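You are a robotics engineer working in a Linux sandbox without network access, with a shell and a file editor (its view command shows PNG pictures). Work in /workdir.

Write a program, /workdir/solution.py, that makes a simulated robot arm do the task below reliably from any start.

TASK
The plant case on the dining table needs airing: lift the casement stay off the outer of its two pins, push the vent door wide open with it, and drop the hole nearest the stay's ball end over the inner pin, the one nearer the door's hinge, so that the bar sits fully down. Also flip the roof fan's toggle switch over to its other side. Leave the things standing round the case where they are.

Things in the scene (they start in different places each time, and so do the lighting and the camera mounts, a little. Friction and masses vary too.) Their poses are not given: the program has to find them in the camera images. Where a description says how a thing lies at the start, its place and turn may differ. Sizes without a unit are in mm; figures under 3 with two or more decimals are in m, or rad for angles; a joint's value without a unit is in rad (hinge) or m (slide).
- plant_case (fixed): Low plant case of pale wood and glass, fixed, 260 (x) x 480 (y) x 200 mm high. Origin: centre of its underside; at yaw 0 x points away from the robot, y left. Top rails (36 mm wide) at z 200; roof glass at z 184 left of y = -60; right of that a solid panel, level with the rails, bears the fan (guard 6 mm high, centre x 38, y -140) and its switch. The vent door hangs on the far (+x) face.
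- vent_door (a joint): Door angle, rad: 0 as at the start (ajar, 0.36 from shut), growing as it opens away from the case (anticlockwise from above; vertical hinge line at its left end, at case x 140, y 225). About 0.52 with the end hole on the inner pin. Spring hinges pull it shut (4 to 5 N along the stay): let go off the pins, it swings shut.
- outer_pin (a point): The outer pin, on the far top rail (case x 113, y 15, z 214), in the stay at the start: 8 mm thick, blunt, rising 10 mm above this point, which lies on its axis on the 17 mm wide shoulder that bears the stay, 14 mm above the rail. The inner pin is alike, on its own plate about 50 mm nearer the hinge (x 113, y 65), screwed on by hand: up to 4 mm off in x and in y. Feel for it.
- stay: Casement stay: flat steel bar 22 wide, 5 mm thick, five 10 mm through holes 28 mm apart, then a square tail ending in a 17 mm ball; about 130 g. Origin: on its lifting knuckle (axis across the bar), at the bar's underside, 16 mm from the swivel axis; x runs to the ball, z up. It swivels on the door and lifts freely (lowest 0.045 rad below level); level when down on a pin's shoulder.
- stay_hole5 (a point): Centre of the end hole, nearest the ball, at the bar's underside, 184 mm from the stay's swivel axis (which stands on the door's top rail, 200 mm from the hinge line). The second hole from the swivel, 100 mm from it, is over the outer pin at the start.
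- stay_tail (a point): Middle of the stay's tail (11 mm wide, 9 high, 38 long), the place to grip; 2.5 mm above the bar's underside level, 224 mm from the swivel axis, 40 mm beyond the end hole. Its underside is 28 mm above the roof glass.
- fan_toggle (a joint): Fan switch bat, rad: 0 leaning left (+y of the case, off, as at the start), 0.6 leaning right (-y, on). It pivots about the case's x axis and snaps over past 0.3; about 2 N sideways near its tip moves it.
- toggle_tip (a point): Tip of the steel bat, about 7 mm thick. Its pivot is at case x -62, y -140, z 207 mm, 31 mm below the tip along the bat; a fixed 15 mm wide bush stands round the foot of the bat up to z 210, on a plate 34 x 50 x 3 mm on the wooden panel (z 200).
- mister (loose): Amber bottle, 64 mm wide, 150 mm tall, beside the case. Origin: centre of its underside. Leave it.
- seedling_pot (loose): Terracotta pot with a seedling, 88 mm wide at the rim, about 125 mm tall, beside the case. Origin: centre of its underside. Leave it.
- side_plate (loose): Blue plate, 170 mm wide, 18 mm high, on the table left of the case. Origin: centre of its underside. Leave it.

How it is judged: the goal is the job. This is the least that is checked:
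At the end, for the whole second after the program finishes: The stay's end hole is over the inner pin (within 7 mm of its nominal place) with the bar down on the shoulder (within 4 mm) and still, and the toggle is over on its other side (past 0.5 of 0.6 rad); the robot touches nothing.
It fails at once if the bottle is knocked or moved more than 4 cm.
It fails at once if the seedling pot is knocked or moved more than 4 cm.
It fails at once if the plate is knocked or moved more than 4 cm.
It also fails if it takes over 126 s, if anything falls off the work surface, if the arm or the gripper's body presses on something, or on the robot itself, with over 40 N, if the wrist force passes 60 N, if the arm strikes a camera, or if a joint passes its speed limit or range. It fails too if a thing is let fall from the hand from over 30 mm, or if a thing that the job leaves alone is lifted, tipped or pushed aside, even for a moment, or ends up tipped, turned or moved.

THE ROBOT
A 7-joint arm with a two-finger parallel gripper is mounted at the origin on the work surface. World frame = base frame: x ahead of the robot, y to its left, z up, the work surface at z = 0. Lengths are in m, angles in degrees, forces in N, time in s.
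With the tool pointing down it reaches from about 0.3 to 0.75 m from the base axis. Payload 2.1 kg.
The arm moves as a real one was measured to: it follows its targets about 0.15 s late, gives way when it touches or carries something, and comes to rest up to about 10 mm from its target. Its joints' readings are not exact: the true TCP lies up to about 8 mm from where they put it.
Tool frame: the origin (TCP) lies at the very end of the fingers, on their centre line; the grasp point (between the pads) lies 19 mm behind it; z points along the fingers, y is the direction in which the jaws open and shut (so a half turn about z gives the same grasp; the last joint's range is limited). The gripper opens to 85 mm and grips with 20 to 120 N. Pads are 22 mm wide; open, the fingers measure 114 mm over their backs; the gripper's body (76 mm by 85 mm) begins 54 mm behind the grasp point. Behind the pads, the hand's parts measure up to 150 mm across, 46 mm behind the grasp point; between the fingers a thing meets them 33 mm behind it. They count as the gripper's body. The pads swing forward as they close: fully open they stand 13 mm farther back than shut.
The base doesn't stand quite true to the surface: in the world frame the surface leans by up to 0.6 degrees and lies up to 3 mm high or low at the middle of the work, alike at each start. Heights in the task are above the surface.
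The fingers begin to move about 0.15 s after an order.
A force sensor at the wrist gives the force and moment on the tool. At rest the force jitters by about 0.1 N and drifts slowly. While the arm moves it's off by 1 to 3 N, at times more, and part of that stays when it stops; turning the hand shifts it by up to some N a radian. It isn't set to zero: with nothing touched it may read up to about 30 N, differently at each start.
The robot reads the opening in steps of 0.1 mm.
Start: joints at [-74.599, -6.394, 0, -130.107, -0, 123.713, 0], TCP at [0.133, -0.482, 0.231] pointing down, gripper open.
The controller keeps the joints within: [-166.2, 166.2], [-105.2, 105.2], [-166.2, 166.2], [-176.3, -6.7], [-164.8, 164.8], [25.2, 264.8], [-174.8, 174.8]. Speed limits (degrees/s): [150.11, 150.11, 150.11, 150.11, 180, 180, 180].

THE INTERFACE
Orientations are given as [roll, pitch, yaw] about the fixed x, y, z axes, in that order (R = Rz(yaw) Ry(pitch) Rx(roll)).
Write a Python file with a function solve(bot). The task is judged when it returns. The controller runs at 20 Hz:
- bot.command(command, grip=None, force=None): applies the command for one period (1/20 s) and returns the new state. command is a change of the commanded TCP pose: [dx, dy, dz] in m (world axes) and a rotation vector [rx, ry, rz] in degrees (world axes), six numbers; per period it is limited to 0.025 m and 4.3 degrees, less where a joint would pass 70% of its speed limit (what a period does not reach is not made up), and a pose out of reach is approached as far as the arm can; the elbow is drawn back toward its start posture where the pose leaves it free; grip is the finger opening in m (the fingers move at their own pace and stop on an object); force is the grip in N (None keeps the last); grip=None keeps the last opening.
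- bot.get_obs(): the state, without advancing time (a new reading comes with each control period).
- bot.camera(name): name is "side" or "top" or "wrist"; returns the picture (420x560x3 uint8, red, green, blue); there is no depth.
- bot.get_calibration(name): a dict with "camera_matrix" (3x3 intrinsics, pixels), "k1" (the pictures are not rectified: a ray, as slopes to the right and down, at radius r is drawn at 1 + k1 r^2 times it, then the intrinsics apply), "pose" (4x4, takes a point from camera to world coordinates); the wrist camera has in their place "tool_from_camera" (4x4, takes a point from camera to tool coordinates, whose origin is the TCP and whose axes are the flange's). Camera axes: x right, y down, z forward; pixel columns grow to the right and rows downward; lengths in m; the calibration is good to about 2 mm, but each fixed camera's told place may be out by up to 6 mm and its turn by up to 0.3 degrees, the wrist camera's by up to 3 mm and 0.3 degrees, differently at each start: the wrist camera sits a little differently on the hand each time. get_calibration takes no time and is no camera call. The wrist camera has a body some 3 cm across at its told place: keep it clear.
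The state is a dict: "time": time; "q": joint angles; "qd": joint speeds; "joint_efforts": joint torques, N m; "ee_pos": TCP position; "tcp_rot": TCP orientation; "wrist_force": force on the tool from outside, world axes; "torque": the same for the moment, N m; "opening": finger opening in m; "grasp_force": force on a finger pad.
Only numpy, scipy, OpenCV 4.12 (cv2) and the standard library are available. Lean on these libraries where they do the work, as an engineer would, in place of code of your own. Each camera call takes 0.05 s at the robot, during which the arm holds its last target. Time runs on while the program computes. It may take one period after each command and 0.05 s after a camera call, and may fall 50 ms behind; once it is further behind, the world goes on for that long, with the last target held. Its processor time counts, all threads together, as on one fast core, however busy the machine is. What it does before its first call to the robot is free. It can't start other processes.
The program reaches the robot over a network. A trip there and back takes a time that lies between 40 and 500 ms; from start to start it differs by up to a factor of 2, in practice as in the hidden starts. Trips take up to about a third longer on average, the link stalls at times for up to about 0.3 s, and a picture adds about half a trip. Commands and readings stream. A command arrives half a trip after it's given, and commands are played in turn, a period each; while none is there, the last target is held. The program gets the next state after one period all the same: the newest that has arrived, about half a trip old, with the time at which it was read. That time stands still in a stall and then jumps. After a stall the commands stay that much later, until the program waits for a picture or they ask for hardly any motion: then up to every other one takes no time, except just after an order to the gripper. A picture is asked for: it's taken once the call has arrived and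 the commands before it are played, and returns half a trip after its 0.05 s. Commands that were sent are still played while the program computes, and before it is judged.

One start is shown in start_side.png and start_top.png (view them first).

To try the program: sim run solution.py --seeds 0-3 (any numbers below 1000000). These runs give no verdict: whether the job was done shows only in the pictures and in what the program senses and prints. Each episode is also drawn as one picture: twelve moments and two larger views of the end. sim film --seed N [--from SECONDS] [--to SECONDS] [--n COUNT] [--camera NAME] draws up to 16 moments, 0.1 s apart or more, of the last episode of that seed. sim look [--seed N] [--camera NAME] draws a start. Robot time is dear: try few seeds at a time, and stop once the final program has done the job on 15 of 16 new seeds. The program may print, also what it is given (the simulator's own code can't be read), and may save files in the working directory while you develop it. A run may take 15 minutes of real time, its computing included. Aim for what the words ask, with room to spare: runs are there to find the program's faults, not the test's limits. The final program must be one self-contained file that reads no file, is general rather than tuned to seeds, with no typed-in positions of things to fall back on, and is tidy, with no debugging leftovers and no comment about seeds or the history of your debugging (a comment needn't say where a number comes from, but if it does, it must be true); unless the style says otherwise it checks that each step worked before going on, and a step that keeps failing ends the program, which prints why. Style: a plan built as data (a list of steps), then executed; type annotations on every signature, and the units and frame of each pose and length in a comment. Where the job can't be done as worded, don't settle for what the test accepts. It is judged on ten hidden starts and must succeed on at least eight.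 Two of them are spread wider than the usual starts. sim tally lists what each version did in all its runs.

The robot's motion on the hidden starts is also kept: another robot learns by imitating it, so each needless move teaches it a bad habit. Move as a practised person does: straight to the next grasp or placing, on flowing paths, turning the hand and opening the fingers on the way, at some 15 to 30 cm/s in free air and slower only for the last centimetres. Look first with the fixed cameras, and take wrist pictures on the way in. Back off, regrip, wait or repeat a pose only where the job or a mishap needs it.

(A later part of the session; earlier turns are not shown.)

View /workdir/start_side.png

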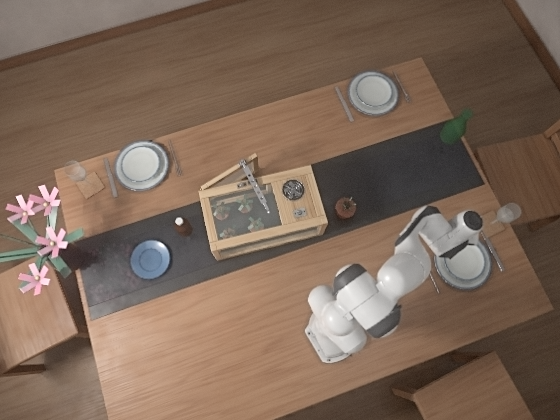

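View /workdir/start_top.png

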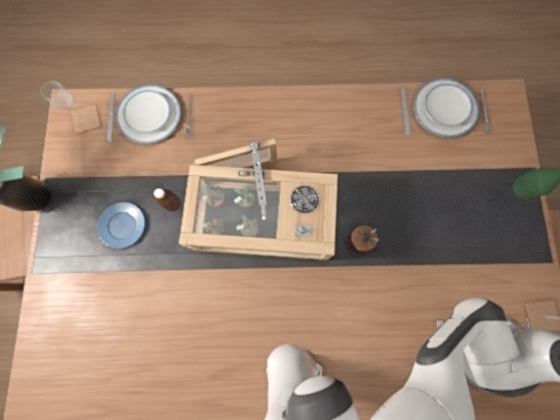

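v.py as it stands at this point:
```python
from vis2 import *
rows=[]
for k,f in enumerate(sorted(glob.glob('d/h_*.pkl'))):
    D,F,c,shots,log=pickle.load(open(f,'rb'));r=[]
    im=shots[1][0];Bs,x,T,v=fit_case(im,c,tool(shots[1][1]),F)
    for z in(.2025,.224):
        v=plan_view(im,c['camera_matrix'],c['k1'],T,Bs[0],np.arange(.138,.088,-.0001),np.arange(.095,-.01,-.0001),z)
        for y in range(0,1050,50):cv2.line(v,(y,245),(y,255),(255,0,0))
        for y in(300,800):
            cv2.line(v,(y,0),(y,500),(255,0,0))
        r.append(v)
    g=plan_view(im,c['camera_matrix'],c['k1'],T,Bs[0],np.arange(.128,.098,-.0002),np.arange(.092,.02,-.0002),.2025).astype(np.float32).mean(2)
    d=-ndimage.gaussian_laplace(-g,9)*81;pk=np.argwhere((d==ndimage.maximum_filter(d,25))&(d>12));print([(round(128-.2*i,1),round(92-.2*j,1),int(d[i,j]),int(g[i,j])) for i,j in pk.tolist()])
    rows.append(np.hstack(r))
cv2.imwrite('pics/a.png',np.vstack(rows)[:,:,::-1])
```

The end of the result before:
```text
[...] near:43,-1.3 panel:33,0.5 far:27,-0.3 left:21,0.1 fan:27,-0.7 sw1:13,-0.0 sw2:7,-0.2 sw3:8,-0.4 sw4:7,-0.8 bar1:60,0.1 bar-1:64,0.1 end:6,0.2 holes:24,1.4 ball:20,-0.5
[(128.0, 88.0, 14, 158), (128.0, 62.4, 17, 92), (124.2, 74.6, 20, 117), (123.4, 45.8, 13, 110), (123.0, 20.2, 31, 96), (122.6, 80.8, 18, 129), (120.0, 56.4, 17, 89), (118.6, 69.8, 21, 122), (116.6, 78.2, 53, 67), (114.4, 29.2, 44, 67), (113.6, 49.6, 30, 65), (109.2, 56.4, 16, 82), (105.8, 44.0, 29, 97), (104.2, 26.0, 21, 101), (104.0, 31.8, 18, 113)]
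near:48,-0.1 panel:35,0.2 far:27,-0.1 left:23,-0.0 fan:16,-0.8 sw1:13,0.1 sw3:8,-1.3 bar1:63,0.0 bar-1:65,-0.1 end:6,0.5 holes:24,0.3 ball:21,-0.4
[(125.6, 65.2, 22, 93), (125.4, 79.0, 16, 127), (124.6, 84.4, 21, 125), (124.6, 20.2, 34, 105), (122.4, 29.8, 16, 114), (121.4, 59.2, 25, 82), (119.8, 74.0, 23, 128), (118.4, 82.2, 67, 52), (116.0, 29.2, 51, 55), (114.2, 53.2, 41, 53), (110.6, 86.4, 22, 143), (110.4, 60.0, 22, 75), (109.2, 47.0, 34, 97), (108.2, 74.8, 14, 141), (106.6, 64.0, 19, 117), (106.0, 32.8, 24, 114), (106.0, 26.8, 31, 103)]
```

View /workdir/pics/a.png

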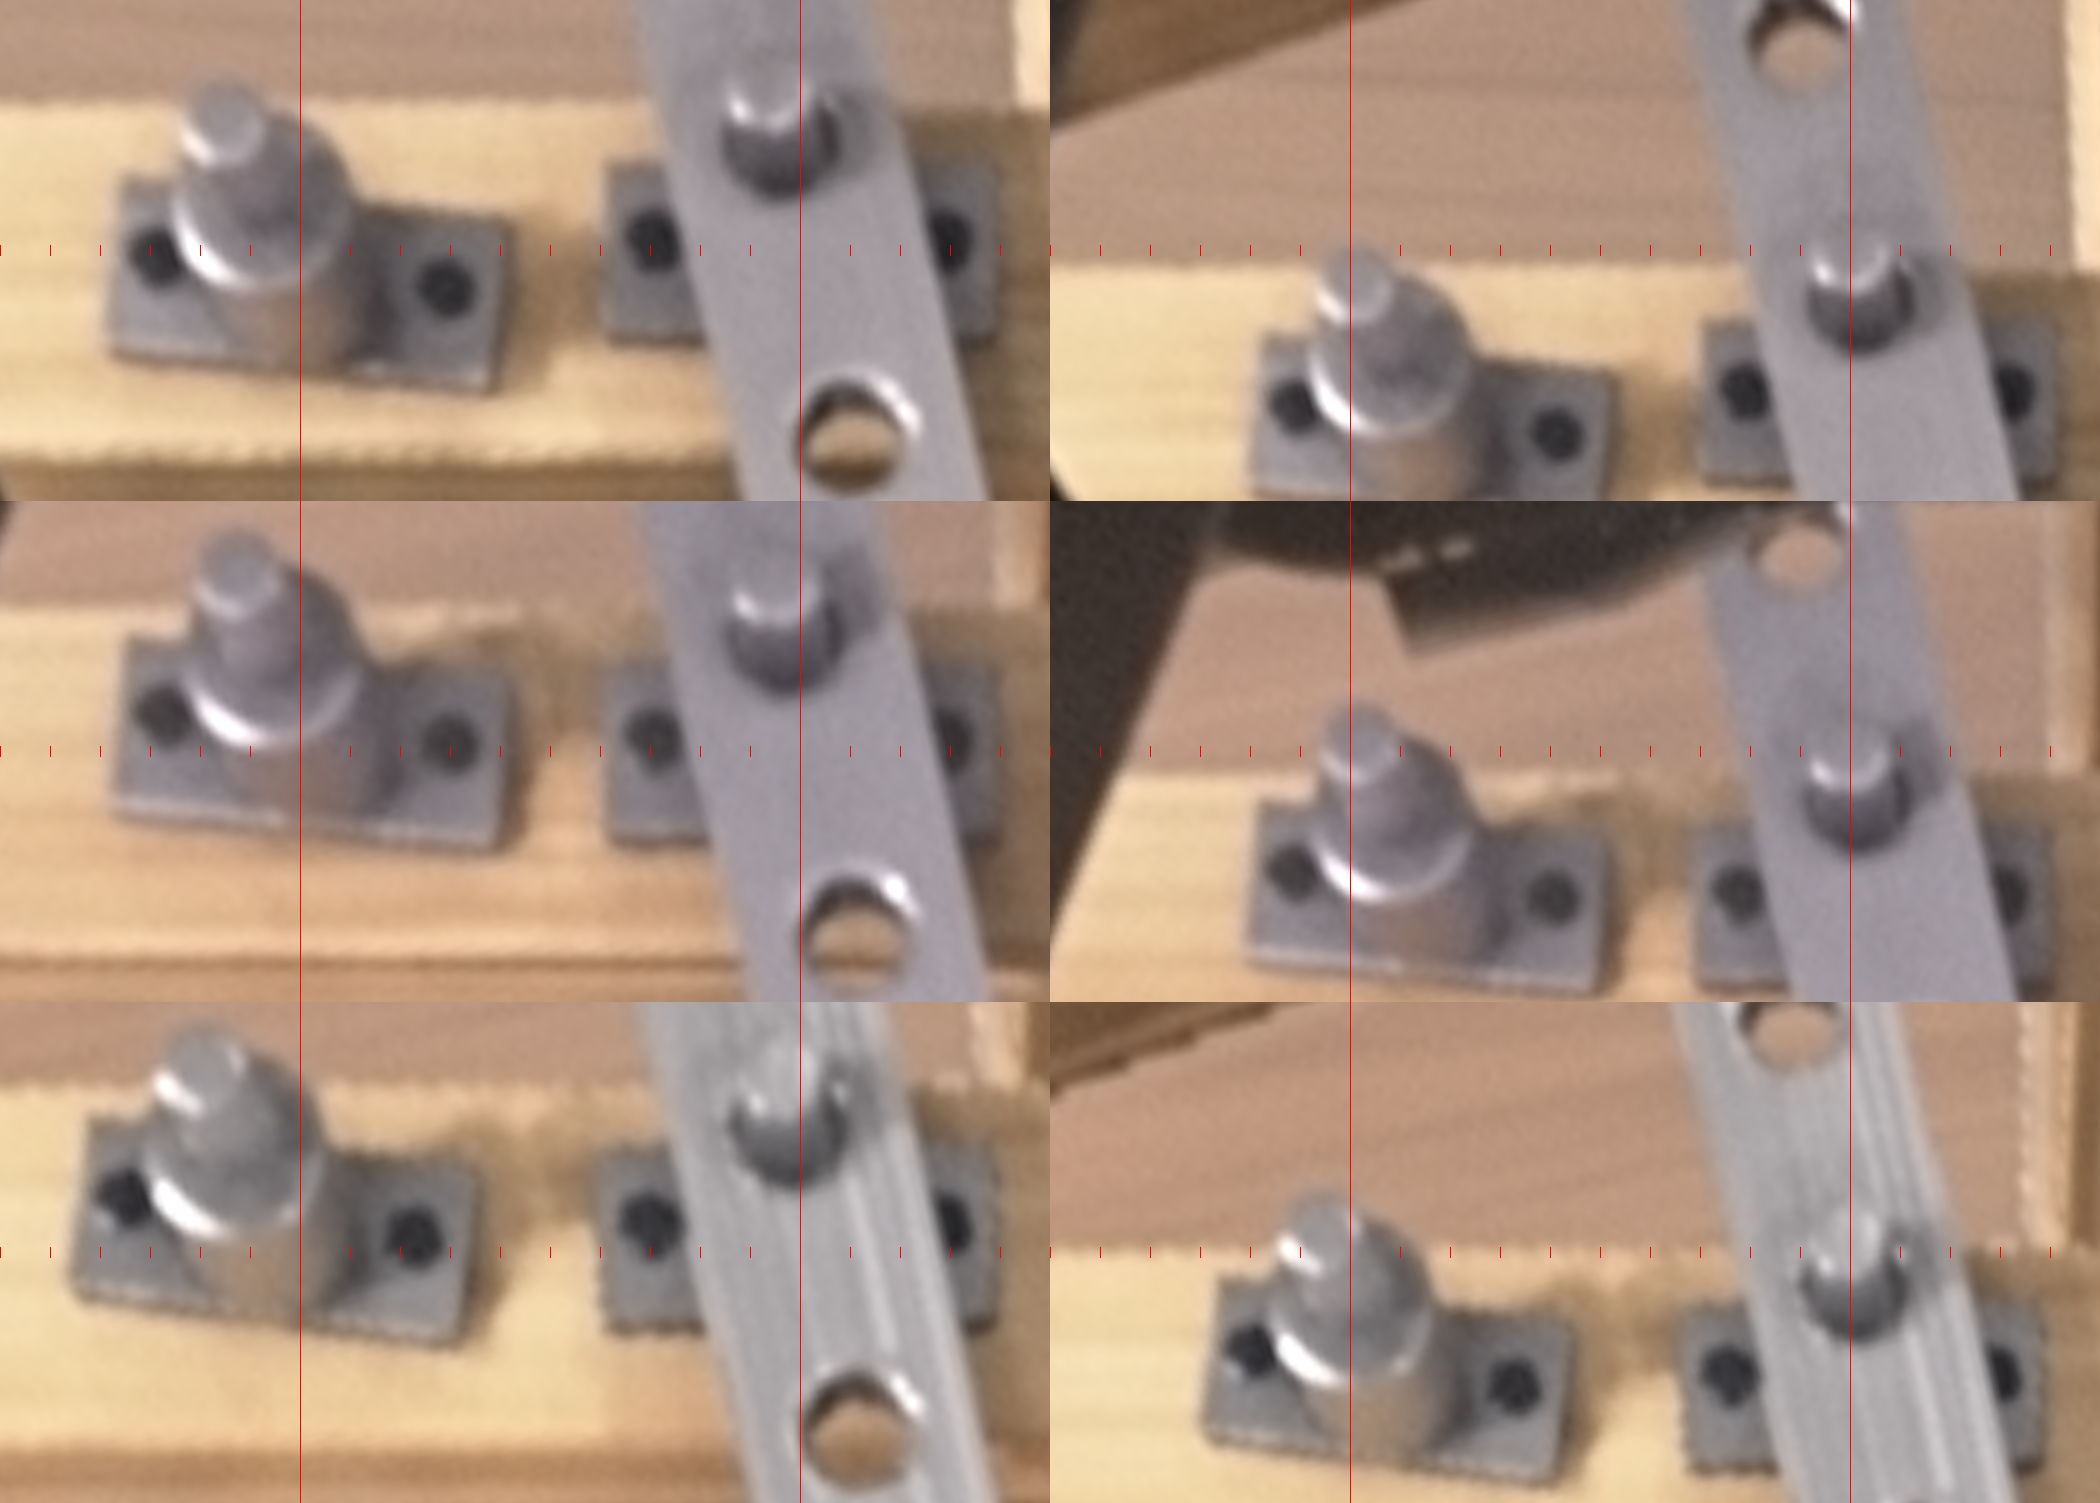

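```bash
cd /workdir; cat > solution.py <<'E'
"""Air the plant case: move the casement stay to the inner pin, then switch the fan on.

Lengths are in m, angles in rad, forces in N and times in s unless a comment says otherwise.
A pose is a 4x4 matrix that takes points from the named thing's frame to its parent frame.
  world  the robot's base frame, as the joint readings have it
  case   origin under the case's centre, x to the vent door, y to the left, z up
  stay   origin on the swivel axis at the bar's underside, x to the ball, z up
  tool   origin at the fingertips (TCP), z along the fingers, y the way the jaws open
"""
from __future__ import annotations

from collections import deque
from dataclasses import dataclass, field
from typing import Any, Callable, Sequence

import cv2
import numpy as np
from scipy.interpolate import BSpline
from scipy.optimize import least_squares
from scipy.spatial.transform import Rotation

Array = np.ndarray
MM = 1e-3
PERIOD = 0.05  # s, one control period

# The case: m, case frame.
RAIL_Z = 0.200
HINGE = np.array([0.140, 0.225])
OUTER_PIN = np.array([0.113, 0.015])
INNER_PIN_NOMINAL = np.array([0.113, 0.065])
SHOULDER_Z = 0.214
SCREW_Z = 0.204  # heads of the two screws on each pin's plate
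SCREW_OFFSET = 0.0145  # from a pin's axis to either screw
TOGGLE_PIVOT = np.array([-0.062, -0.140, 0.207])
TOGGLE_LENGTH = 0.031
TOGGLE_LEAN = 0.3  # rad from upright, either way
DOOR_AJAR = 0.36  # rad from shut, at the start
SWIVEL_RADIUS = 0.200  # from the hinge line

# The stay: m along the stay frame's x.
KNUCKLE = 0.016
END_HOLE = 0.184
TAIL = 0.224
TAIL_WIDTH = 0.011

# Heights of the tail above its seated level, m.
LIFT_CLEAR = 0.035  # the bar is well clear of the outer pin
LIFT_HOVER = 0.021  # the end hole is well clear of the inner pin
LIFT_POISED = 0.016  # just over the inner pin, whose top bears the bar at 0.012
LIFT_ENTERED = 0.008  # the pin must be in the hole
LIFT_SEATED = 0.003

# The hand.
GRIP_DEPTH = 0.006  # m, fingertips below the bar's underside
GRIP_FORCE = 60.0  # N
JAWS_WIDE = 0.0854  # m
JAWS_CLEAR = 0.036  # m, open round the tail
FORCE_LIMIT = 30.0  # N, no step needs this much
ATTEMPTS = 3


class StepFailed(Exception):
    """A step did not have its effect; it may be tried again."""


class Abort(Exception):
    """Going on would be unsafe."""


# ---------------------------------------------------------------- geometry

def pose(position: Sequence[float], rotvec: Sequence[float] = (0.0, 0.0, 0.0)) -> Array:
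    """Pose from a position (m) and a rotation vector (rad), both in the parent frame."""
    result = np.eye(4)
    result[:3, :3] = Rotation.from_rotvec(rotvec).as_matrix()
    result[:3, 3] = position
    return result


def apply(frame: Array, points: Array) -> Array:
    """Points (m) taken from a pose's own frame to its parent frame."""
    return points @ frame[:3, :3].T + frame[:3, 3]


def turn_between(start: Array, end: Array) -> Array:
    """Rotation vector (rad, parent frame) that turns one pose into the other."""
    return Rotation.from_matrix(end[:3, :3] @ start[:3, :3].T).as_rotvec()


def hand_down(position: Sequence[float], yaw: float) -> Array:
    """Tool pose pointing down at a position (m), tool x at yaw (rad), in the same frame."""
    return pose(position, (0, 0, yaw)) @ pose((0, 0, 0), (np.pi, 0, 0))


def swivel_at(door: float) -> Array:
    """Swivel axis (m, case x and y) for a door angle (rad from shut)."""
    return HINGE + SWIVEL_RADIUS * np.array([np.sin(door), -np.cos(door)])


def stay_at(door: float, heading: float) -> Array:
    """Level stay's pose in the case frame; heading (rad) is that of the stay's x axis."""
    return pose((*swivel_at(door), SHOULDER_Z), (0, 0, heading))


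def stay_through(point: Array, reach: float) -> Array:
    """Level stay's pose (case frame) with its place `reach` (m) over a point (m, case x, y)."""
    offset = point - HINGE
    distance = np.linalg.norm(offset)
    cosine = (SWIVEL_RADIUS**2 + distance**2 - reach**2) / (2 * SWIVEL_RADIUS * distance)
    door = np.arctan2(offset[0], -offset[1]) + np.arccos(cosine)
    along = point - swivel_at(door)
    return stay_at(door, np.arctan2(along[1], along[0]))


def hand_on_stay(tail: Array, grip: Array) -> Array:
    """Tool pose (case frame) that holds the stay with its tail at a given place.

    tail: case x and y of the tail's middle with the bar level, and its lift (m).
    grip: tool pose in the stay frame.
    """
    pitch = -np.arcsin(tail[2] / (TAIL - KNUCKLE))
    lifted = pose((KNUCKLE, 0, 0), (0, pitch, 0)) @ pose((-KNUCKLE, 0, 0))
    return stay_through(tail[:2], TAIL) @ lifted @ grip


def tail_of(stay: Array) -> Array:
    """Middle of the tail (m, case x and y) for a stay pose in the case frame."""
    return apply(stay, np.array([TAIL, 0, 0]))[:2]


def timed_path(points: Sequence[Sequence[float]], speed: float, ramp: float) -> tuple[Array, Array]:
    """A smooth path from the first point to the last, rounding those between (m, any frame).

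    speed is the top speed (m/s), ramp the time to gain or lose it (s).
    Returns the position and the share of the way done, for each control period.
    """
    count = len(points)
    degree = min(2, count - 1)
    knots = np.r_[[0] * degree, np.linspace(0, 1, count - degree + 1), [1] * degree]
    dense = BSpline(knots, np.array(points), degree)(np.linspace(0, 1, 200))
    length = np.r_[0, np.cumsum(np.linalg.norm(np.diff(dense, axis=0), axis=1))]
    cruise = np.ones(int(length[-1] / speed / PERIOD) + 1)
    pace = np.convolve(cruise, np.hanning(round(ramp / PERIOD) + 2)[1:-1])
    share = np.cumsum(pace) / pace.sum()
    return np.column_stack([np.interp(share * length[-1], length, axis) for axis in dense.T]), share


# ---------------------------------------------------------------- vision

WARMER = np.array([1.0, 0.0, -1.0])  # weights of red, green and blue: wood against glass or steel
BRIGHTER = np.ones(3) / 3


@dataclass
class View:
    """One picture with its calibration."""

    image: Array  # red, green, blue as floats; NaN where the hand hides the scene
    matrix: Array  # intrinsics, pixels
    k1: float
    camera: Array  # camera pose in the world (in the tool frame while the mount is fitted)

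    def project(self, points: Array) -> Array:
        """Pixels (column, row) of points (m, the camera pose's parent frame)."""
        local = (points - self.camera[:3, 3]) @ self.camera[:3, :3]
        slope = local[..., :2] / local[..., 2:]
        slope = slope * (1 + self.k1 * (slope**2).sum(-1, keepdims=True))
        return slope * self.matrix.diagonal()[:2] + self.matrix[:2, 2]

    def sample(self, pixels: Array) -> Array:
        """Colours at a 2-D grid of pixels; NaN outside the picture."""
        return cv2.remap(self.image, pixels.astype(np.float32), None, cv2.INTER_CUBIC,
                         borderValue=(np.nan,) * 3)

    def plan(self, frame: Array, xs: Array, ys: Array, z: float) -> Array:
        """The picture laid on the plane at height z of a world pose, at grid xs by ys (m)."""
        grid = np.stack(np.meshgrid(xs, ys, [z], indexing="ij"), -1)[:, :, 0]
        return self.sample(self.project(apply(frame, grid)))

    def eye(self, frame: Array) -> Array:
        """The camera's place (m) in the frame of a world pose."""
        return apply(np.linalg.inv(frame), self.camera[:3, 3])


@dataclass
class Edge:
    """Points along a visible edge of a model (m, the model's frame)."""

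    points: Array
    along: Array  # unit tangents
    outward: Array  # unit vectors across the edge
    rise: Array | None  # colour weights that grow outward; None for any change of colour


def line_edge(start: Sequence[float], end: Sequence[float], outward: Sequence[float],
              rise: Array | None, spacing: float) -> Edge:
    """A straight edge; start, end and spacing in mm, model frame."""
    span = np.subtract(end, start)
    count = max(3, int(np.linalg.norm(span) / spacing))
    return Edge(np.linspace(start, end, count) * MM, np.tile(span / np.linalg.norm(span), (count, 1)),
                np.tile(outward, (count, 1)), rise)


def wall_edge(start: Sequence[float], end: Sequence[float], heights: tuple[float, float],
              outward: Sequence[float], eye: Array, rise: Array | None, spacing: float) -> Edge:
    """Outline of an upright face: its foot if it faces the eye (m), else its top.

    start and end (x, y), heights (foot, top) and spacing in mm, model frame.
    """
    z = heights[0] if np.dot(eye[:2] / MM - start, outward) > 0 else heights[1]
    return line_edge((*start, z), (*end, z), (*outward, 0), rise, spacing)


def arc_edge(centre: Array, radius: float, eye: Array | None, half_angle: float, count: int) -> Edge:
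    """Arc about the +x side of a level circle, or of a ball's outline from eye (m, model frame)."""
    normal = np.array([0.0, 0.0, 1.0]) if eye is None else (eye - centre) / np.linalg.norm(eye - centre)
    first = np.array([1.0, 0.0, 0.0]) - normal * normal[0]
    first /= np.linalg.norm(first)
    angles = np.linspace(-half_angle, half_angle, count)[:, None]
    outward = np.cos(angles) * first + np.sin(angles) * np.cross(normal, first)
    return Edge(centre + radius * outward, np.cross(normal, outward), outward, None)


def case_edges(eye: Array) -> list[Edge]:
    """Rim of the roof glass and of the switch plate (mm, case frame), seen from eye (m)."""
    glass = [((-94, -55), (-94, 190), (1, 0)), ((-88, -60), (88, -60), (0, 1)),
             ((94, -50), (94, -8), (-1, 0)), ((94, 28), (94, 198), (-1, 0)),
             ((-88, 204), (88, 204), (0, -1))]
    plate = [((-45, -160), (-45, -120), (1, 0)), ((-79, -160), (-79, -120), (-1, 0)),
             ((-75, -115), (-49, -115), (0, 1)), ((-75, -165), (-49, -165), (0, -1))]
    return ([wall_edge(a, b, (184, 200), out, eye, -WARMER, 4) for a, b, out in glass]
            + [wall_edge(a, b, (200, 203), out, eye, WARMER, 3) for a, b, out in plate])


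def stay_edges(eye: Array) -> list[Edge]:
    """Sides, end, free holes and ball of the stay (mm, stay frame), seen from eye (m)."""
    edges = [arc_edge(np.array([x, 0, 5]) * MM, 5 * MM, None, 1.2, 8) for x in (128, 156, 184)]
    edges.append(arc_edge(np.array([249, 0, 2.5]) * MM, 8.5 * MM, eye, 2.1, 24))
    for side in (1, -1):
        edges.append(wall_edge((70, 11 * side), (200, 11 * side), (0, 5), (0, side), eye, None, 2))
        edges.append(wall_edge((206.5, 7 * side), (206.5, 10 * side), (0, 5), (1, 0), eye, None, 1))
    return edges


def pad_edges(eye: Array) -> list[Edge]:
    """Outline of the wide-open pads' inner faces (mm, tool frame); the same from any eye."""
    edges = []
    for side in (1, -1):
        y = side * JAWS_WIDE / MM / 2
        edges.append(line_edge((-7, y, -13), (8, y, -13), (0, -side, 0), BRIGHTER, 1.2))
        edges.append(line_edge((11, y, -18), (11, y, -36), (1, 0, 0), BRIGHTER, 1.3))
    return edges


def match_edge(view: View, frame: Array, edge: Edge, reach: float) -> tuple[Array, Array, Array, Array]:
    """Find an edge of a model at pose `frame` within `reach` pixels of where it should be.

    Returns, for the points found: their place (m, model frame), pixel, pixel normal, contrast.
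    """
    pixels = view.project(apply(frame, edge.points))
    tangent = view.project(apply(frame, edge.points + 0.1 * MM * edge.along)) - pixels
    outward = view.project(apply(frame, edge.points + 0.1 * MM * edge.outward)) - pixels
    normal = tangent[:, ::-1] * [-1, 1] / np.linalg.norm(tangent, axis=1, keepdims=True)
    normal *= np.sign((normal * outward).sum(1, keepdims=True))
    offsets = np.arange(-reach - 1, reach + 1.1, 0.5)
    profile = view.sample(pixels[:, None] + offsets[:, None] * normal[:, None])
    change = profile[:, 2:] - profile[:, :-2]
    change = np.linalg.norm(change, axis=2) if edge.rise is None else change @ edge.rise
    seen = np.isfinite(change).all(1)
    change = np.nan_to_num(change)
    best = change[:, 1:-1].argmax(1) + 1
    before, peak, after = (change[np.arange(len(best)), best + k] for k in (-1, 0, 1))
    seen &= (peak > 4) & (peak >= before) & (peak >= after)
    shift = offsets[best + 1] + 0.25 * (before - after) / np.minimum(before - 2 * peak + after, -1e-6)
    return edge.points[seen], (pixels + shift[:, None] * normal)[seen], normal[seen], peak[seen]


def fit_edges(view: View, models: Sequence[Callable[[Array], list[Edge]]],
              place: Callable[[Array], Sequence[Array]], spread: Array,
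              reaches: Sequence[float]) -> tuple[Sequence[Array], list[int]]:
    """Fit edge models to a picture, searching ever nearer (reaches, pixels).

    place gives the models' poses for a vector of corrections, whose likely sizes are `spread`.
    Returns the poses and, for each model, how many of its points fit within a pixel.
    """
    scaled = np.zeros(len(spread))
    for reach in reaches:
        matches = []
        for model, frame in zip(models, place(scaled * spread)):
            found = [match_edge(view, frame, edge, reach) for edge in model(view.eye(frame))]
            matches.append([np.concatenate(part) for part in zip(*found)])

        def misses(x: Array) -> list[Array]:
            return [((view.project(apply(frame, points)) - pixels) * normals).sum(1)
                    for frame, (points, pixels, normals, _) in zip(place(x * spread), matches)]

        def residuals(x: Array) -> Array:
            miss = np.concatenate(misses(x)) * 4 / reach
            return np.r_[0.6 * np.sign(miss) * np.sqrt(np.log1p(miss**2)), x]  # Cauchy loss, prior

        scaled = least_squares(residuals, scaled, method="lm", ftol=1e-3).x
    return place(scaled * spread), [int((abs(miss) < 1).sum()) for miss in misses(scaled)]


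def roof_template(yaw: float, cell: float) -> Array:
    """Plan of the wood on the case's roof at a yaw (rad), zero mean, in cells of `cell` m."""
    axis = np.arange(-round(0.3 / cell), round(0.3 / cell) + 1, dtype=np.float32) * cell
    cos, sin = float(np.cos(yaw)), float(np.sin(yaw))
    x, y = cos * axis[:, None] + sin * axis, cos * axis - sin * axis[:, None]  # m, case frame

    def inside(depth: Array) -> Array:
        return np.clip(depth / cell + 0.5, 0, 1)

    def box(cx: float, cy: float, half_x: float, half_y: float) -> Array:
        return inside(np.minimum(half_x - abs(x - cx), half_y - abs(y - cy)))

    wood = (box(0, 0, 0.130, 0.240) - box(0, 0.072, 0.094, 0.132) - box(-0.062, -0.140, 0.017, 0.025)
            - inside(0.045 - np.hypot(x - 0.038, y + 0.140)))
    support = box(0, 0, 0.130, 0.250)
    template = (wood - (wood * support).sum() / support.sum()) * support
    return template / np.linalg.norm(template)


def match_roof(views: Sequence[View], frame: Array, xs: Array, ys: Array, yaws: Array) -> tuple[Array, float]:
    """Best case pose (world) on a grid (m) and among yaws (rad) of the world pose `frame`.

    Also returns the match's score: its correlation with the plan of the pictures.
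    """
    cell = float(xs[1] - xs[0])
    wood = np.mean([view.plan(frame, xs, ys, RAIL_Z) @ [0.5, 0.5, -0.6] for view in views], axis=0)
    wood = np.nan_to_num(wood - np.nanmean(wood)).astype(np.float32)
    candidates = []
    for yaw in yaws:
        template = roof_template(yaw, cell)
        _, peak, _, (column, row) = cv2.minMaxLoc(cv2.matchTemplate(wood, template, cv2.TM_CCORR))
        candidates.append((peak, row, column, yaw))
    _, row, column, yaw = max(candidates)
    template = roof_template(yaw, cell)
    size, used = len(template), template != 0
    score = np.corrcoef(wood[row:row + size, column:column + size][used], template[used])[0, 1]
    return frame @ pose((xs[row + size // 2], ys[column + size // 2], 0), (0, 0, yaw)), float(score)


def nudged(case: Array, correction: Array) -> Array:
    """Case pose shifted (m) and turned (rad) in its own frame about the middle of its roof."""
    return case @ pose(correction[:3] + [0, 0, RAIL_Z], correction[3:6]) @ pose((0, 0, -RAIL_Z))


def find_inner_pin(view: View, case: Array) -> Array:
    """The inner pin's axis (m, case x and y): midway between its plate's two black screws."""
    cell = 0.25 * MM
    xs, ys = np.arange(0.095, 0.131, cell), np.arange(0.034, 0.096, cell)
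    grey = view.plan(case, xs, ys, SCREW_Z) @ BRIGHTER
    grey = np.nan_to_num(grey, nan=np.nanmedian(grey))
    grey = np.log(np.clip(grey, 10, np.percentile(grey, 35)))  # wood and glints count as plate
    spots = cv2.GaussianBlur(grey, (0, 0), 2.6 * MM / cell) - cv2.GaussianBlur(grey, (0, 0), 1.4 * MM / cell)
    allowed = (abs(xs - INNER_PIN_NOMINAL[0]) < 0.007)[:, None] & (abs(ys - INNER_PIN_NOMINAL[1]) < 0.007)
    candidates = []
    for skew in np.radians(np.arange(-16, 16.1, 1.0)):
        arm = SCREW_OFFSET / cell * np.array([np.cos(skew), np.sin(skew)])  # columns, rows
        first, second = (cv2.warpAffine(spots, np.c_[np.eye(2), side * arm], spots.shape[::-1]).clip(0)
                         for side in (1, -1))
        _, peak, _, (column, row) = cv2.minMaxLoc(np.sqrt(first * second) * allowed)
        candidates.append((peak, row, column))
    peak, row, column = max(candidates)
    if peak < 0.04:
        raise StepFailed("the inner pin's plate is not to be seen")
    return np.array([xs[row], ys[column]])


def toggle_is_on(view: View, case: Array) -> bool:
    """Whether the outline of the bat's tip is clearer on the right than on the left."""
    clarity = []
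    for lean in (-TOGGLE_LEAN, TOGGLE_LEAN):
        tip = TOGGLE_PIVOT + TOGGLE_LENGTH * np.array([0, np.sin(lean), np.cos(lean)])
        outline = arc_edge(tip, 4.2 * MM, view.eye(case), 2.0, 24)
        clarity.append(np.sqrt(match_edge(view, case, outline, 2)[3]).sum())
    return bool(clarity[0] > clarity[1])


# ---------------------------------------------------------------- the arm

class Arm:
    """Streams wanted tool poses (world) and trims out the sag and stiction of the joints."""

    LAG = (7, 14)  # periods: a reading answers a command of about this age
    GAIN = 1.4  # 1/s
    TRIM_LIMIT = 0.018  # m

    def __init__(self, bot: Any) -> None:
        self.bot = bot
        self.state: dict[str, Any] = bot.get_obs()
        self.wanted = self.measured()  # world pose
        self.commanded = self.measured()  # world pose: the wanted one plus the trim
        self.trim = np.zeros(3)  # m, world
        self.recent = deque([self.wanted[:3, 3]] * self.LAG[1], maxlen=self.LAG[1])  # m, world
        self.force_zero = np.array(self.state["wrist_force"])  # N, world

    def measured(self) -> Array:
        """The tool's pose in the world, by the newest reading."""
        return pose(self.state["ee_pos"], Rotation.from_euler("xyz", self.state["tcp_rot"], degrees=True).as_rotvec())

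    def force(self) -> Array:
        """Outside force on the tool (N, world)."""
        return self.state["wrist_force"] - self.force_zero

    def step(self, wanted: Array, jaws: float | None = None, steer: Sequence[float] = (1, 1, 1)) -> None:
        """One period toward a world pose; jaws in m; steer weights the trimming of x, y and z."""
        shift = wanted[:3, 3] + self.trim - self.commanded[:3, 3]
        turn = turn_between(self.commanded, wanted)
        last_time = self.state["time"]
        self.state = self.bot.command(np.r_[shift, np.degrees(turn)], grip=jaws, force=GRIP_FORCE)
        self.wanted, self.commanded = wanted, pose(self.trim) @ wanted
        self.recent.append(wanted[:3, 3])
        if self.state["time"] > last_time:
            self.update_trim(np.array(steer))
        if np.linalg.norm(self.force()) > FORCE_LIMIT:
            raise Abort(f"unexpected force of {np.linalg.norm(self.force()):.0f} N on the hand")

    def update_trim(self, steer: Array) -> None:
        """Integrate the distance to the stretch of path where the lagging hand should be."""
        path = np.array(self.recent)[:self.LAG[1] - self.LAG[0] + 1]
        errors = np.linspace(path[:-1], path[1:], 8).reshape(-1, 3) - self.state["ee_pos"]
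        error = errors[np.linalg.norm(errors, axis=1).argmin()].clip(-0.005, 0.005)
        speed = np.linalg.norm(path[-1] - path[0]) / (PERIOD * (len(path) - 1))  # m/s
        gain = self.GAIN / (1 + (speed / 0.1) ** 2)
        self.trim = (self.trim + gain * PERIOD * steer * error).clip(-self.TRIM_LIMIT, self.TRIM_LIMIT)

    def move(self, goal: Array, via: Sequence[Array] = (), speed: float = 0.2, ramp: float = 0.5,
             jaws: float | None = None) -> None:
        """Flow to a world pose, rounding the `via` points (m, world), turning on the way."""
        start, turn = self.wanted, turn_between(self.wanted, goal)
        for position, share in zip(*timed_path([start[:3, 3], *via, goal[:3, 3]], speed, ramp)):
            wanted = pose((0, 0, 0), share * turn) @ start
            wanted[:3, 3] = position
            self.step(wanted, jaws)

    def hold_until(self, done: Callable[[], bool], patience: float, jaws: float | None = None,
                   steer: Sequence[float] = (1, 1, 1)) -> bool:
        """Keep the wanted pose until done(), for at most `patience` s."""
        for _ in range(round(patience / PERIOD)):
            if done():
                return True
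            self.step(self.wanted, jaws, steer)
        return done()

    def arrive(self, tolerance: Sequence[float], patience: float) -> bool:
        """Wait for the hand to be within `tolerance` (m, tool x, y, z) of the wanted pose."""
        def near() -> bool:
            return bool((abs(apply(np.linalg.inv(self.wanted), self.state["ee_pos"])) < tolerance).all())
        return self.hold_until(near, patience)

    def picture(self, name: str) -> Array:
        """A picture (floats), taken once the commands sent so far have been played."""
        image = self.bot.camera(name).astype(np.float32)
        self.state = self.bot.get_obs()
        self.recent.extend([self.wanted[:3, 3]] * self.LAG[1])
        return image


# ---------------------------------------------------------------- the job

@dataclass
class Job:
    """The arm and what has been learnt about the scene."""

    arm: Arm
    mount: Array  # wrist camera's pose in the tool frame
    case: Array = field(init=False)  # case pose in the world
    stay: Array = field(init=False)  # stay pose in the case frame, as found
    pin: Array = field(init=False)  # inner pin's axis: m, case x and y
    grip: Array = field(init=False)  # tool pose in the stay frame
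    tail: Array = field(init=False)  # wanted place of the held tail: m, case x, y and lift

    def wrist_image(self) -> Array:
        """A wrist picture with the hand at rest."""
        for _ in range(3):
            self.arm.step(self.arm.wanted, steer=(0, 0, 0))
        return self.arm.picture("wrist")

    def wrist_view(self, image: Array) -> View:
        """The wrist picture just taken, placed in the world, with the hand masked out."""
        lens = self.arm.bot.get_calibration("wrist")
        view = View(image, lens["camera_matrix"], lens["k1"], self.mount)
        pad = self.arm.state["opening"] / MM / 2
        hidden = np.zeros(image.shape[:2], np.uint8)
        for side in (1, -1):
            outline = [(-13, pad - 1, -6), (13, pad - 1, -6), (-13, pad + 14, -6), (13, pad - 1, -45),
                       (-18, pad + 42, -55), (-18, 85, -100), (13, pad - 22, -100)]  # mm, tool frame
            corners = view.project(np.array(outline) * [1, side, 1] * MM).astype(np.int32)
            cv2.fillConvexPoly(hidden, cv2.convexHull(corners), 1)
        hidden[round(view.project(np.array([0.055, 0, 0]))[1]):] = 1  # the palm
        masked = np.where(hidden[..., None] > 0, np.float32(np.nan), image)
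        return View(masked, view.matrix, view.k1, self.arm.measured() @ self.mount)

    def refit_case(self, view: View) -> None:
        """Correct the case's pose for the joints' reading errors where the hand now is."""
        spread = np.array([0.004, 0.004, 0.003, 0.003, 0.003, 0.01])  # m and rad, case frame
        (case,), (count,) = fit_edges(view, [case_edges], lambda x: [nudged(self.case, x)], spread, (12, 5, 3, 2))
        if count < 25:
            raise StepFailed(f"only {count} points of the case's edges fit the wrist picture")
        self.case = case

    def hold_tail(self, tail: Array, steer: Sequence[float] = (1, 1, 1)) -> None:
        """One period toward a place of the held tail (m: case x, y and lift)."""
        self.tail = tail
        self.arm.step(self.case @ hand_on_stay(tail, self.grip), steer=steer)

    def carry(self, points: Sequence[Sequence[float]], speed: float, ramp: float) -> None:
        """Carry the held tail along a smooth path (m: case x, y and lift)."""
        for tail in timed_path([self.tail, *points], speed, ramp)[0]:
            self.hold_tail(tail)

    def measured_tail(self) -> Array:
        """Where the held tail is by the newest reading (m: case x, y and lift)."""
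        return self.tail + self.case[:3, :3].T @ (self.arm.state["ee_pos"] - self.arm.wanted[:3, 3])

    def seat(self) -> Array:
        """Level stay's pose (case frame) with the end hole on the inner pin."""
        return stay_through(self.pin, END_HOLE)


def find_case(job: Job) -> None:
    """Find the case roughly in the two fixed cameras."""
    views = []
    for name in ("top", "side"):
        lens = job.arm.bot.get_calibration(name)
        views.append(View(job.arm.picture(name), lens["camera_matrix"], lens["k1"], lens["pose"]))
    xs, ys = np.arange(0.0, 1.15, 0.005), np.arange(-0.75, 0.75, 0.005)  # m, world: all within reach
    job.case, score = match_roof(views, np.eye(4), xs, ys, np.radians(np.arange(-60, 61, 3)))
    if score < 0.5:
        raise StepFailed(f"nothing looks like the case (best match {score:.2f})")


def survey(job: Job) -> None:
    """Come in over the stay and measure the camera mount, case, stay and inner pin from there."""
    arm = job.arm
    lookout = job.case @ hand_down((0.028, 0.006, 0.300), np.radians(16))  # m, case frame
    rise = 0.75 * arm.wanted[:3, 3] + 0.25 * lookout[:3, 3]  # m, world: gain height before the case
    rise[2] = lookout[2, 3] + 0.02 * (arm.wanted[2, 3] < lookout[2, 3] - 0.02)
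    arm.move(lookout, [rise], speed=0.28, ramp=0.8)
    image = job.wrist_image()

    lens = arm.bot.get_calibration("wrist")
    in_tool = View(image, lens["camera_matrix"], lens["k1"], lens["tool_from_camera"])
    (pads,), (count,) = fit_edges(in_tool, [pad_edges], lambda x: [pose(x)], np.full(3, 0.005), (12, 5, 2.5))
    if count < 25:
        raise StepFailed("the finger pads are not where the wrist camera should see them")
    job.mount = np.linalg.inv(pads) @ lens["tool_from_camera"]

    view = job.wrist_view(image)
    grid = np.arange(-0.345, 0.346, 0.003)  # m, case frame
    job.case, _ = match_roof([view], job.case, grid, grid, np.radians([-3, -1.5, 0, 1.5, 3]))
    along = OUTER_PIN - swivel_at(DOOR_AJAR)

    def place(x: Array) -> list[Array]:
        case = nudged(job.case, x)
        return [case, case @ stay_at(DOOR_AJAR + x[6], np.arctan2(along[1], along[0]) + x[7])]

    spread = np.array([0.01, 0.01, 0.005, 0.01, 0.01, 0.03, 0.005, 0.01])  # m and rad
    (case, stay), counts = fit_edges(view, [case_edges, stay_edges], place, spread, (10, 5, 3, 2))
    if min(counts) < 60:
        raise StepFailed(f"too few edge points of the case and the stay fit the wrist picture: {counts}")
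    job.case, job.stay = case, np.linalg.inv(case) @ stay
    job.pin = find_inner_pin(view, case)


def grip_tail(job: Job) -> None:
    """Come down astride the stay's tail and close on it."""
    arm = job.arm
    grip = hand_down((TAIL, 0, -GRIP_DEPTH), np.pi)  # stay frame; the camera is on the ball's side
    goal = job.case @ job.stay @ grip
    arm.move(goal, [goal[:3, 3] + [0, 0, 0.045]], speed=0.12, ramp=0.8, jaws=JAWS_CLEAR)
    if not arm.arrive((0.003, 0.0015, 0.002), 3.0):
        raise StepFailed("the hand does not come to the tail")
    arm.hold_until(lambda: arm.state["opening"] < TAIL_WIDTH + 0.003 and arm.state["grasp_force"] > 10,
                   2.0, jaws=0.0, steer=(0, 0, 0))
    if abs(arm.state["opening"] - TAIL_WIDTH) > 0.003:
        raise StepFailed(f"the jaws closed to {arm.state['opening'] / MM:.1f} mm, so not on the tail")
    held = apply(np.linalg.inv(job.case @ job.stay), arm.state["ee_pos"])  # m, stay frame
    job.grip = hand_down((held[0], 0, held[2]), np.pi)  # the jaws centre the tail
    job.tail = np.r_[tail_of(job.stay), 0]
    arm.trim += goal[:3, 3] - (job.case @ job.stay @ job.grip)[:3, 3]


def open_door(job: Job) -> None:
    """Lift the stay off the outer pin and push the door open until the end hole is over the inner."""
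    start, end = job.tail[:2], tail_of(job.seat())  # m, case frame
    job.carry([(*start, LIFT_CLEAR - 0.008), (*start, LIFT_CLEAR), (*(0.8 * start + 0.2 * end), LIFT_CLEAR),
               (*(0.2 * start + 0.8 * end), LIFT_HOVER + 0.004), (*end, LIFT_HOVER)], speed=0.1, ramp=0.7)
    if abs(job.arm.state["opening"] - TAIL_WIDTH) > 0.003:
        raise Abort("the stay slipped out of the jaws")


def sight_pin(job: Job) -> None:
    """Measure the case again from here, so that only millimetres are left to the joints' readings."""
    before = job.case
    job.refit_case(job.wrist_view(job.wrist_image()))
    job.tail = job.tail + job.case[:3, :3].T @ (
        before @ hand_on_stay(job.tail, job.grip) - job.case @ hand_on_stay(job.tail, job.grip))[:3, 3]


def drop_on_pin(job: Job) -> None:
    """Lower the end hole on the pin; if the bar lands on its top, slide it about until it drops."""
    arm, seat = job.arm, job.seat()
    press = 0.006  # m: how far the wanted height may lead the measured one, which limits the force
    job.carry([(*tail_of(seat), LIFT_POISED)], speed=0.02, ramp=0.3)
    arm.arrive((0.001, 0.0006, 0.002), 2.0)

    def lower(place: Array, steer: Sequence[float]) -> None:
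        lift = max(job.tail[2] - 0.02 * PERIOD, job.measured_tail()[2] - press)
        job.hold_tail(np.r_[place, min(lift, job.tail[2])], steer)

    sweeps = [(0, 0), (-3, 0), (3, 0), (3, 1.8), (-3, 1.8), (-3, -1.8), (3, -1.8),
              (4, -3.6), (-4, -3.6), (-4, 3.6), (4, 3.6)]  # mm from the seat, stay x and y
    places = [tail_of(seat)] * round(1.5 / PERIOD)
    for start, end in zip(sweeps, sweeps[1:]):
        count = round(np.linalg.norm(np.subtract(end, start)) * MM / 0.004 / PERIOD)
        places += [tail_of(seat @ pose((*offset * MM, 0))) for offset in np.linspace(start, end, count)]
    for place in places:
        lower(place, (1, 1, 0))
        if job.measured_tail()[2] < LIFT_ENTERED:
            break
    else:
        job.carry([(*job.tail[:2], LIFT_HOVER)], speed=0.04, ramp=0.3)
        raise StepFailed("the end hole does not find the inner pin")

    place, lifts = job.measured_tail()[:2], deque(maxlen=6)
    for _ in range(round(4.0 / PERIOD)):
        lower(job.tail[:2] + 0.2 * (place - job.tail[:2]), (0, 0, 0))
        lifts.append(job.measured_tail()[2])
        if lifts[-1] < LIFT_SEATED and lifts[0] - lifts[-1] < 0.3 * MM:
            return
    raise StepFailed(f"the bar sticks {lifts[-1] / MM:.1f} mm above the shoulder")


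def let_go(job: Job) -> None:
    """Open the jaws round the seated stay."""
    arm = job.arm
    if not arm.hold_until(lambda: arm.state["opening"] > TAIL_WIDTH + 0.008, 2.0, jaws=JAWS_CLEAR, steer=(0, 0, 0)):
        raise StepFailed("the jaws do not open")


def flip_toggle(job: Job) -> None:
    """Sweep the bat to the right with the back of the closed fingers, rise, and look at it."""
    arm = job.arm

    def beside_bat(dx: float, dy: float, z: float) -> Array:
        """Tool pose (world) dx and dy from the bat's pivot, at height z (m, case frame)."""
        return job.case @ hand_down((TOGGLE_PIVOT[0] + dx, TOGGLE_PIVOT[1] + dy, z), 0.0)

    clear = arm.wanted[:3, 3].copy()  # m, world
    clear[2] = beside_bat(0, 0, 0.275)[2, 3]
    arm.move(beside_bat(0, 0.032, 0.227), [clear, beside_bat(0, 0.07, 0.275)[:3, 3], beside_bat(0, 0.055, 0.227)[:3, 3]],
             speed=0.2, ramp=0.6)
    arm.move(beside_bat(0, 0.005, 0.227), speed=0.04, ramp=0.3, jaws=0.0)
    arm.arrive((0.006, 0.002, 0.004), 1.5)
    arm.move(beside_bat(0.015, 0.012, 0.285), [beside_bat(0, 0.012, 0.24)[:3, 3]], speed=0.15, ramp=0.4)
    view = job.wrist_view(job.wrist_image())
    job.refit_case(view)
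    if not toggle_is_on(view, job.case):
        raise StepFailed("the bat still leans to the left")


@dataclass(frozen=True)
class Step:
    """One entry of the plan. Its action checks its own effect and raises StepFailed without it."""

    name: str
    action: Callable[[Job], None]


PLAN = [
    Step("find the case", find_case),
    Step("survey the stay and the pins", survey),
    Step("grip the stay's tail", grip_tail),
    Step("lift the stay and push the door open", open_door),
    Step("sight the inner pin", sight_pin),
    Step("drop the end hole over the inner pin", drop_on_pin),
    Step("let go of the stay", let_go),
    Step("flip the fan's toggle", flip_toggle),
]


def run_step(job: Job, step: Step) -> None:
    """Run a step until it works, at most ATTEMPTS times."""
    for attempt in range(1, ATTEMPTS + 1):
        try:
            step.action(job)
            return
        except StepFailed as failure:
            print(f"{step.name}, attempt {attempt}: {failure}")
    raise Abort("it keeps failing")


def solve(bot: Any) -> None:
    """Carry out the plan; stop, and say why, if a step cannot be done."""
    job = Job(Arm(bot), bot.get_calibration("wrist")["tool_from_camera"])
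    for step in PLAN:
        try:
            run_step(job, step)
        except Abort as reason:
            print(f"Stopped at '{step.name}': {reason}")
            return
    print("The stay is on the inner pin and the fan is switched on.")
E
cat > wrap.txt <<'E'

import pickle, time, sys
_solve=solve; _run=run_step
class Spy:
    def __init__(s,b): s.b=b; s.log=[]; s.pics=[]; s.marks=[]; s.job=None
    def get_obs(s): return s.b.get_obs()
    def get_calibration(s,n): return s.b.get_calibration(n)
    def camera(s,n):
        im=s.b.camera(n); s.pics.append((n,im,s.b.get_calibration(n),s.b.get_obs(),len(s.log))); return im
    def command(s,c,grip=None,force=None):
        o=s.b.command(c,grip=grip,force=force); a=s.job.arm
        s.log.append((o,a.wanted.copy(),a.trim.copy(),s.job.measured_tail() if hasattr(s.job,'tail') else None,np.array(c))); return o
def run_step(job,step):
    s=job.arm.bot; s.job=job
    try: _run(job,step)
    finally:
        s.marks.append((step.name,len(s.log),{k:np.copy(v) for k,v in vars(job).items() if k!='arm'}))
        print('%5.2f'%job.arm.state['time'],step.name[:14],'F',job.arm.force().round(1),'trim',(job.arm.trim*1e3).round(1),
          *(['tail-seat',(np.r_[apply(np.linalg.inv(job.seat()),np.r_[job.measured_tail()[:2],0])[:2]-[TAIL,0],job.measured_tail()[2]]*1e3).round(1)] if hasattr(job,'tail') and step.action in(sight_pin,drop_on_pin,open_door) else []),
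          *(['case',job.case[:3,3].round(3),np.degrees(Rotation.from_matrix(job.case[:3,:3]).as_euler('xyz')).round(1),'pin',(job.pin*1e3).round(1)] if step.action is survey and hasattr(job,'pin') else []))
def solve(bot):
    s=Spy(bot)
    try: _solve(s)
    finally: pickle.dump((s.log,s.pics,s.marks),open('d/r_%d.pkl'%(time.time()*1000),'wb'))
E
cat > t.py <<'E'
from solution import *
import solution as S,pickle,glob,time
cv2.setNumThreads(1)
class B:
    def __init__(s,D,c,sh):s.D=D;s.c=c;s.sh=sh;s.k=1
    def get_obs(s):return s.sh[s.k][1]
    def get_calibration(s,n):return s.c if n=='wrist' else s.D[n][1]
    def camera(s,n):return s.sh[s.k][0] if n=='wrist' else s.D[n][0]
    def command(s,*a,**k):return s.get_obs()
V=[]
for f in sorted(glob.glob('d/h_*.pkl')):
    D,F,c,shots,log=pickle.load(open(f,'rb'));b=B(D,c,shots);j=Job(Arm(b),np.eye(4))
    t=time.process_time();find_case(j);t1=time.process_time();print(j.case[:3,3]);survey(j);t2=time.process_time()
    p0=apply(j.case,np.r_[j.pin,.214]);print(j.pin*1e3,t1-t,t2-t1,p0*1e3);r=[j.wrist_view(j.wrist_image()).image]
    b.k=4;v=j.wrist_view(j.wrist_image());j.refit_case(v);print('  ',(apply(j.case,np.r_[j.pin,.214])-p0)*1e3);r.append(v.image)
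    for k in np.arange(0,6.3,.5):cv2.circle(r[-1],tuple(np.round(v.project(apply(j.case,np.r_[j.pin+.004*np.array([np.cos(k),np.sin(k)]),.224]))).astype(int)),0,(255,0,0))
    b.k=5;v=j.wrist_view(j.wrist_image());j.refit_case(v);print('  ',toggle_is_on(v,j.case));r.append(v.image)
    V.append(np.hstack([np.where(np.isnan(a),shots[k][0]*[.5,1,.5]+[0,50,0],a) for a,k in zip(r,(1,4,5))]))
cv2.imwrite('pics/a.png',np.vstack(V)[:,:,::-1].clip(0,255).astype(np.uint8))
E
OMP_NUM_THREADS=1 OPENBLAS_NUM_THREADS=1 python3 t.py
```

View /workdir/pics/a.png

```text
[ 0.495 -0.155  0.   ]
[110.    64.25] 0.21205574900000013 0.336222354 [605.78032955 -87.16610359 219.5040465 ]
   [0.08863499 2.22791493 1.11291038]
   False
[0.575 0.005 0.   ]
[114.5   63.75] 0.17032193000000007 0.30830146 [709.24077087  34.21173206 221.71821003]
   [-0.08050278  2.46556671  1.02448327]
   True
[ 0.505 -0.03   0.   ]
[115.    67.25] 0.11499559200000009 0.21924333799999962 [628.07528982   2.88929564 219.19616614]
   [-0.62139608  2.28972264  1.07963939]
   True
```

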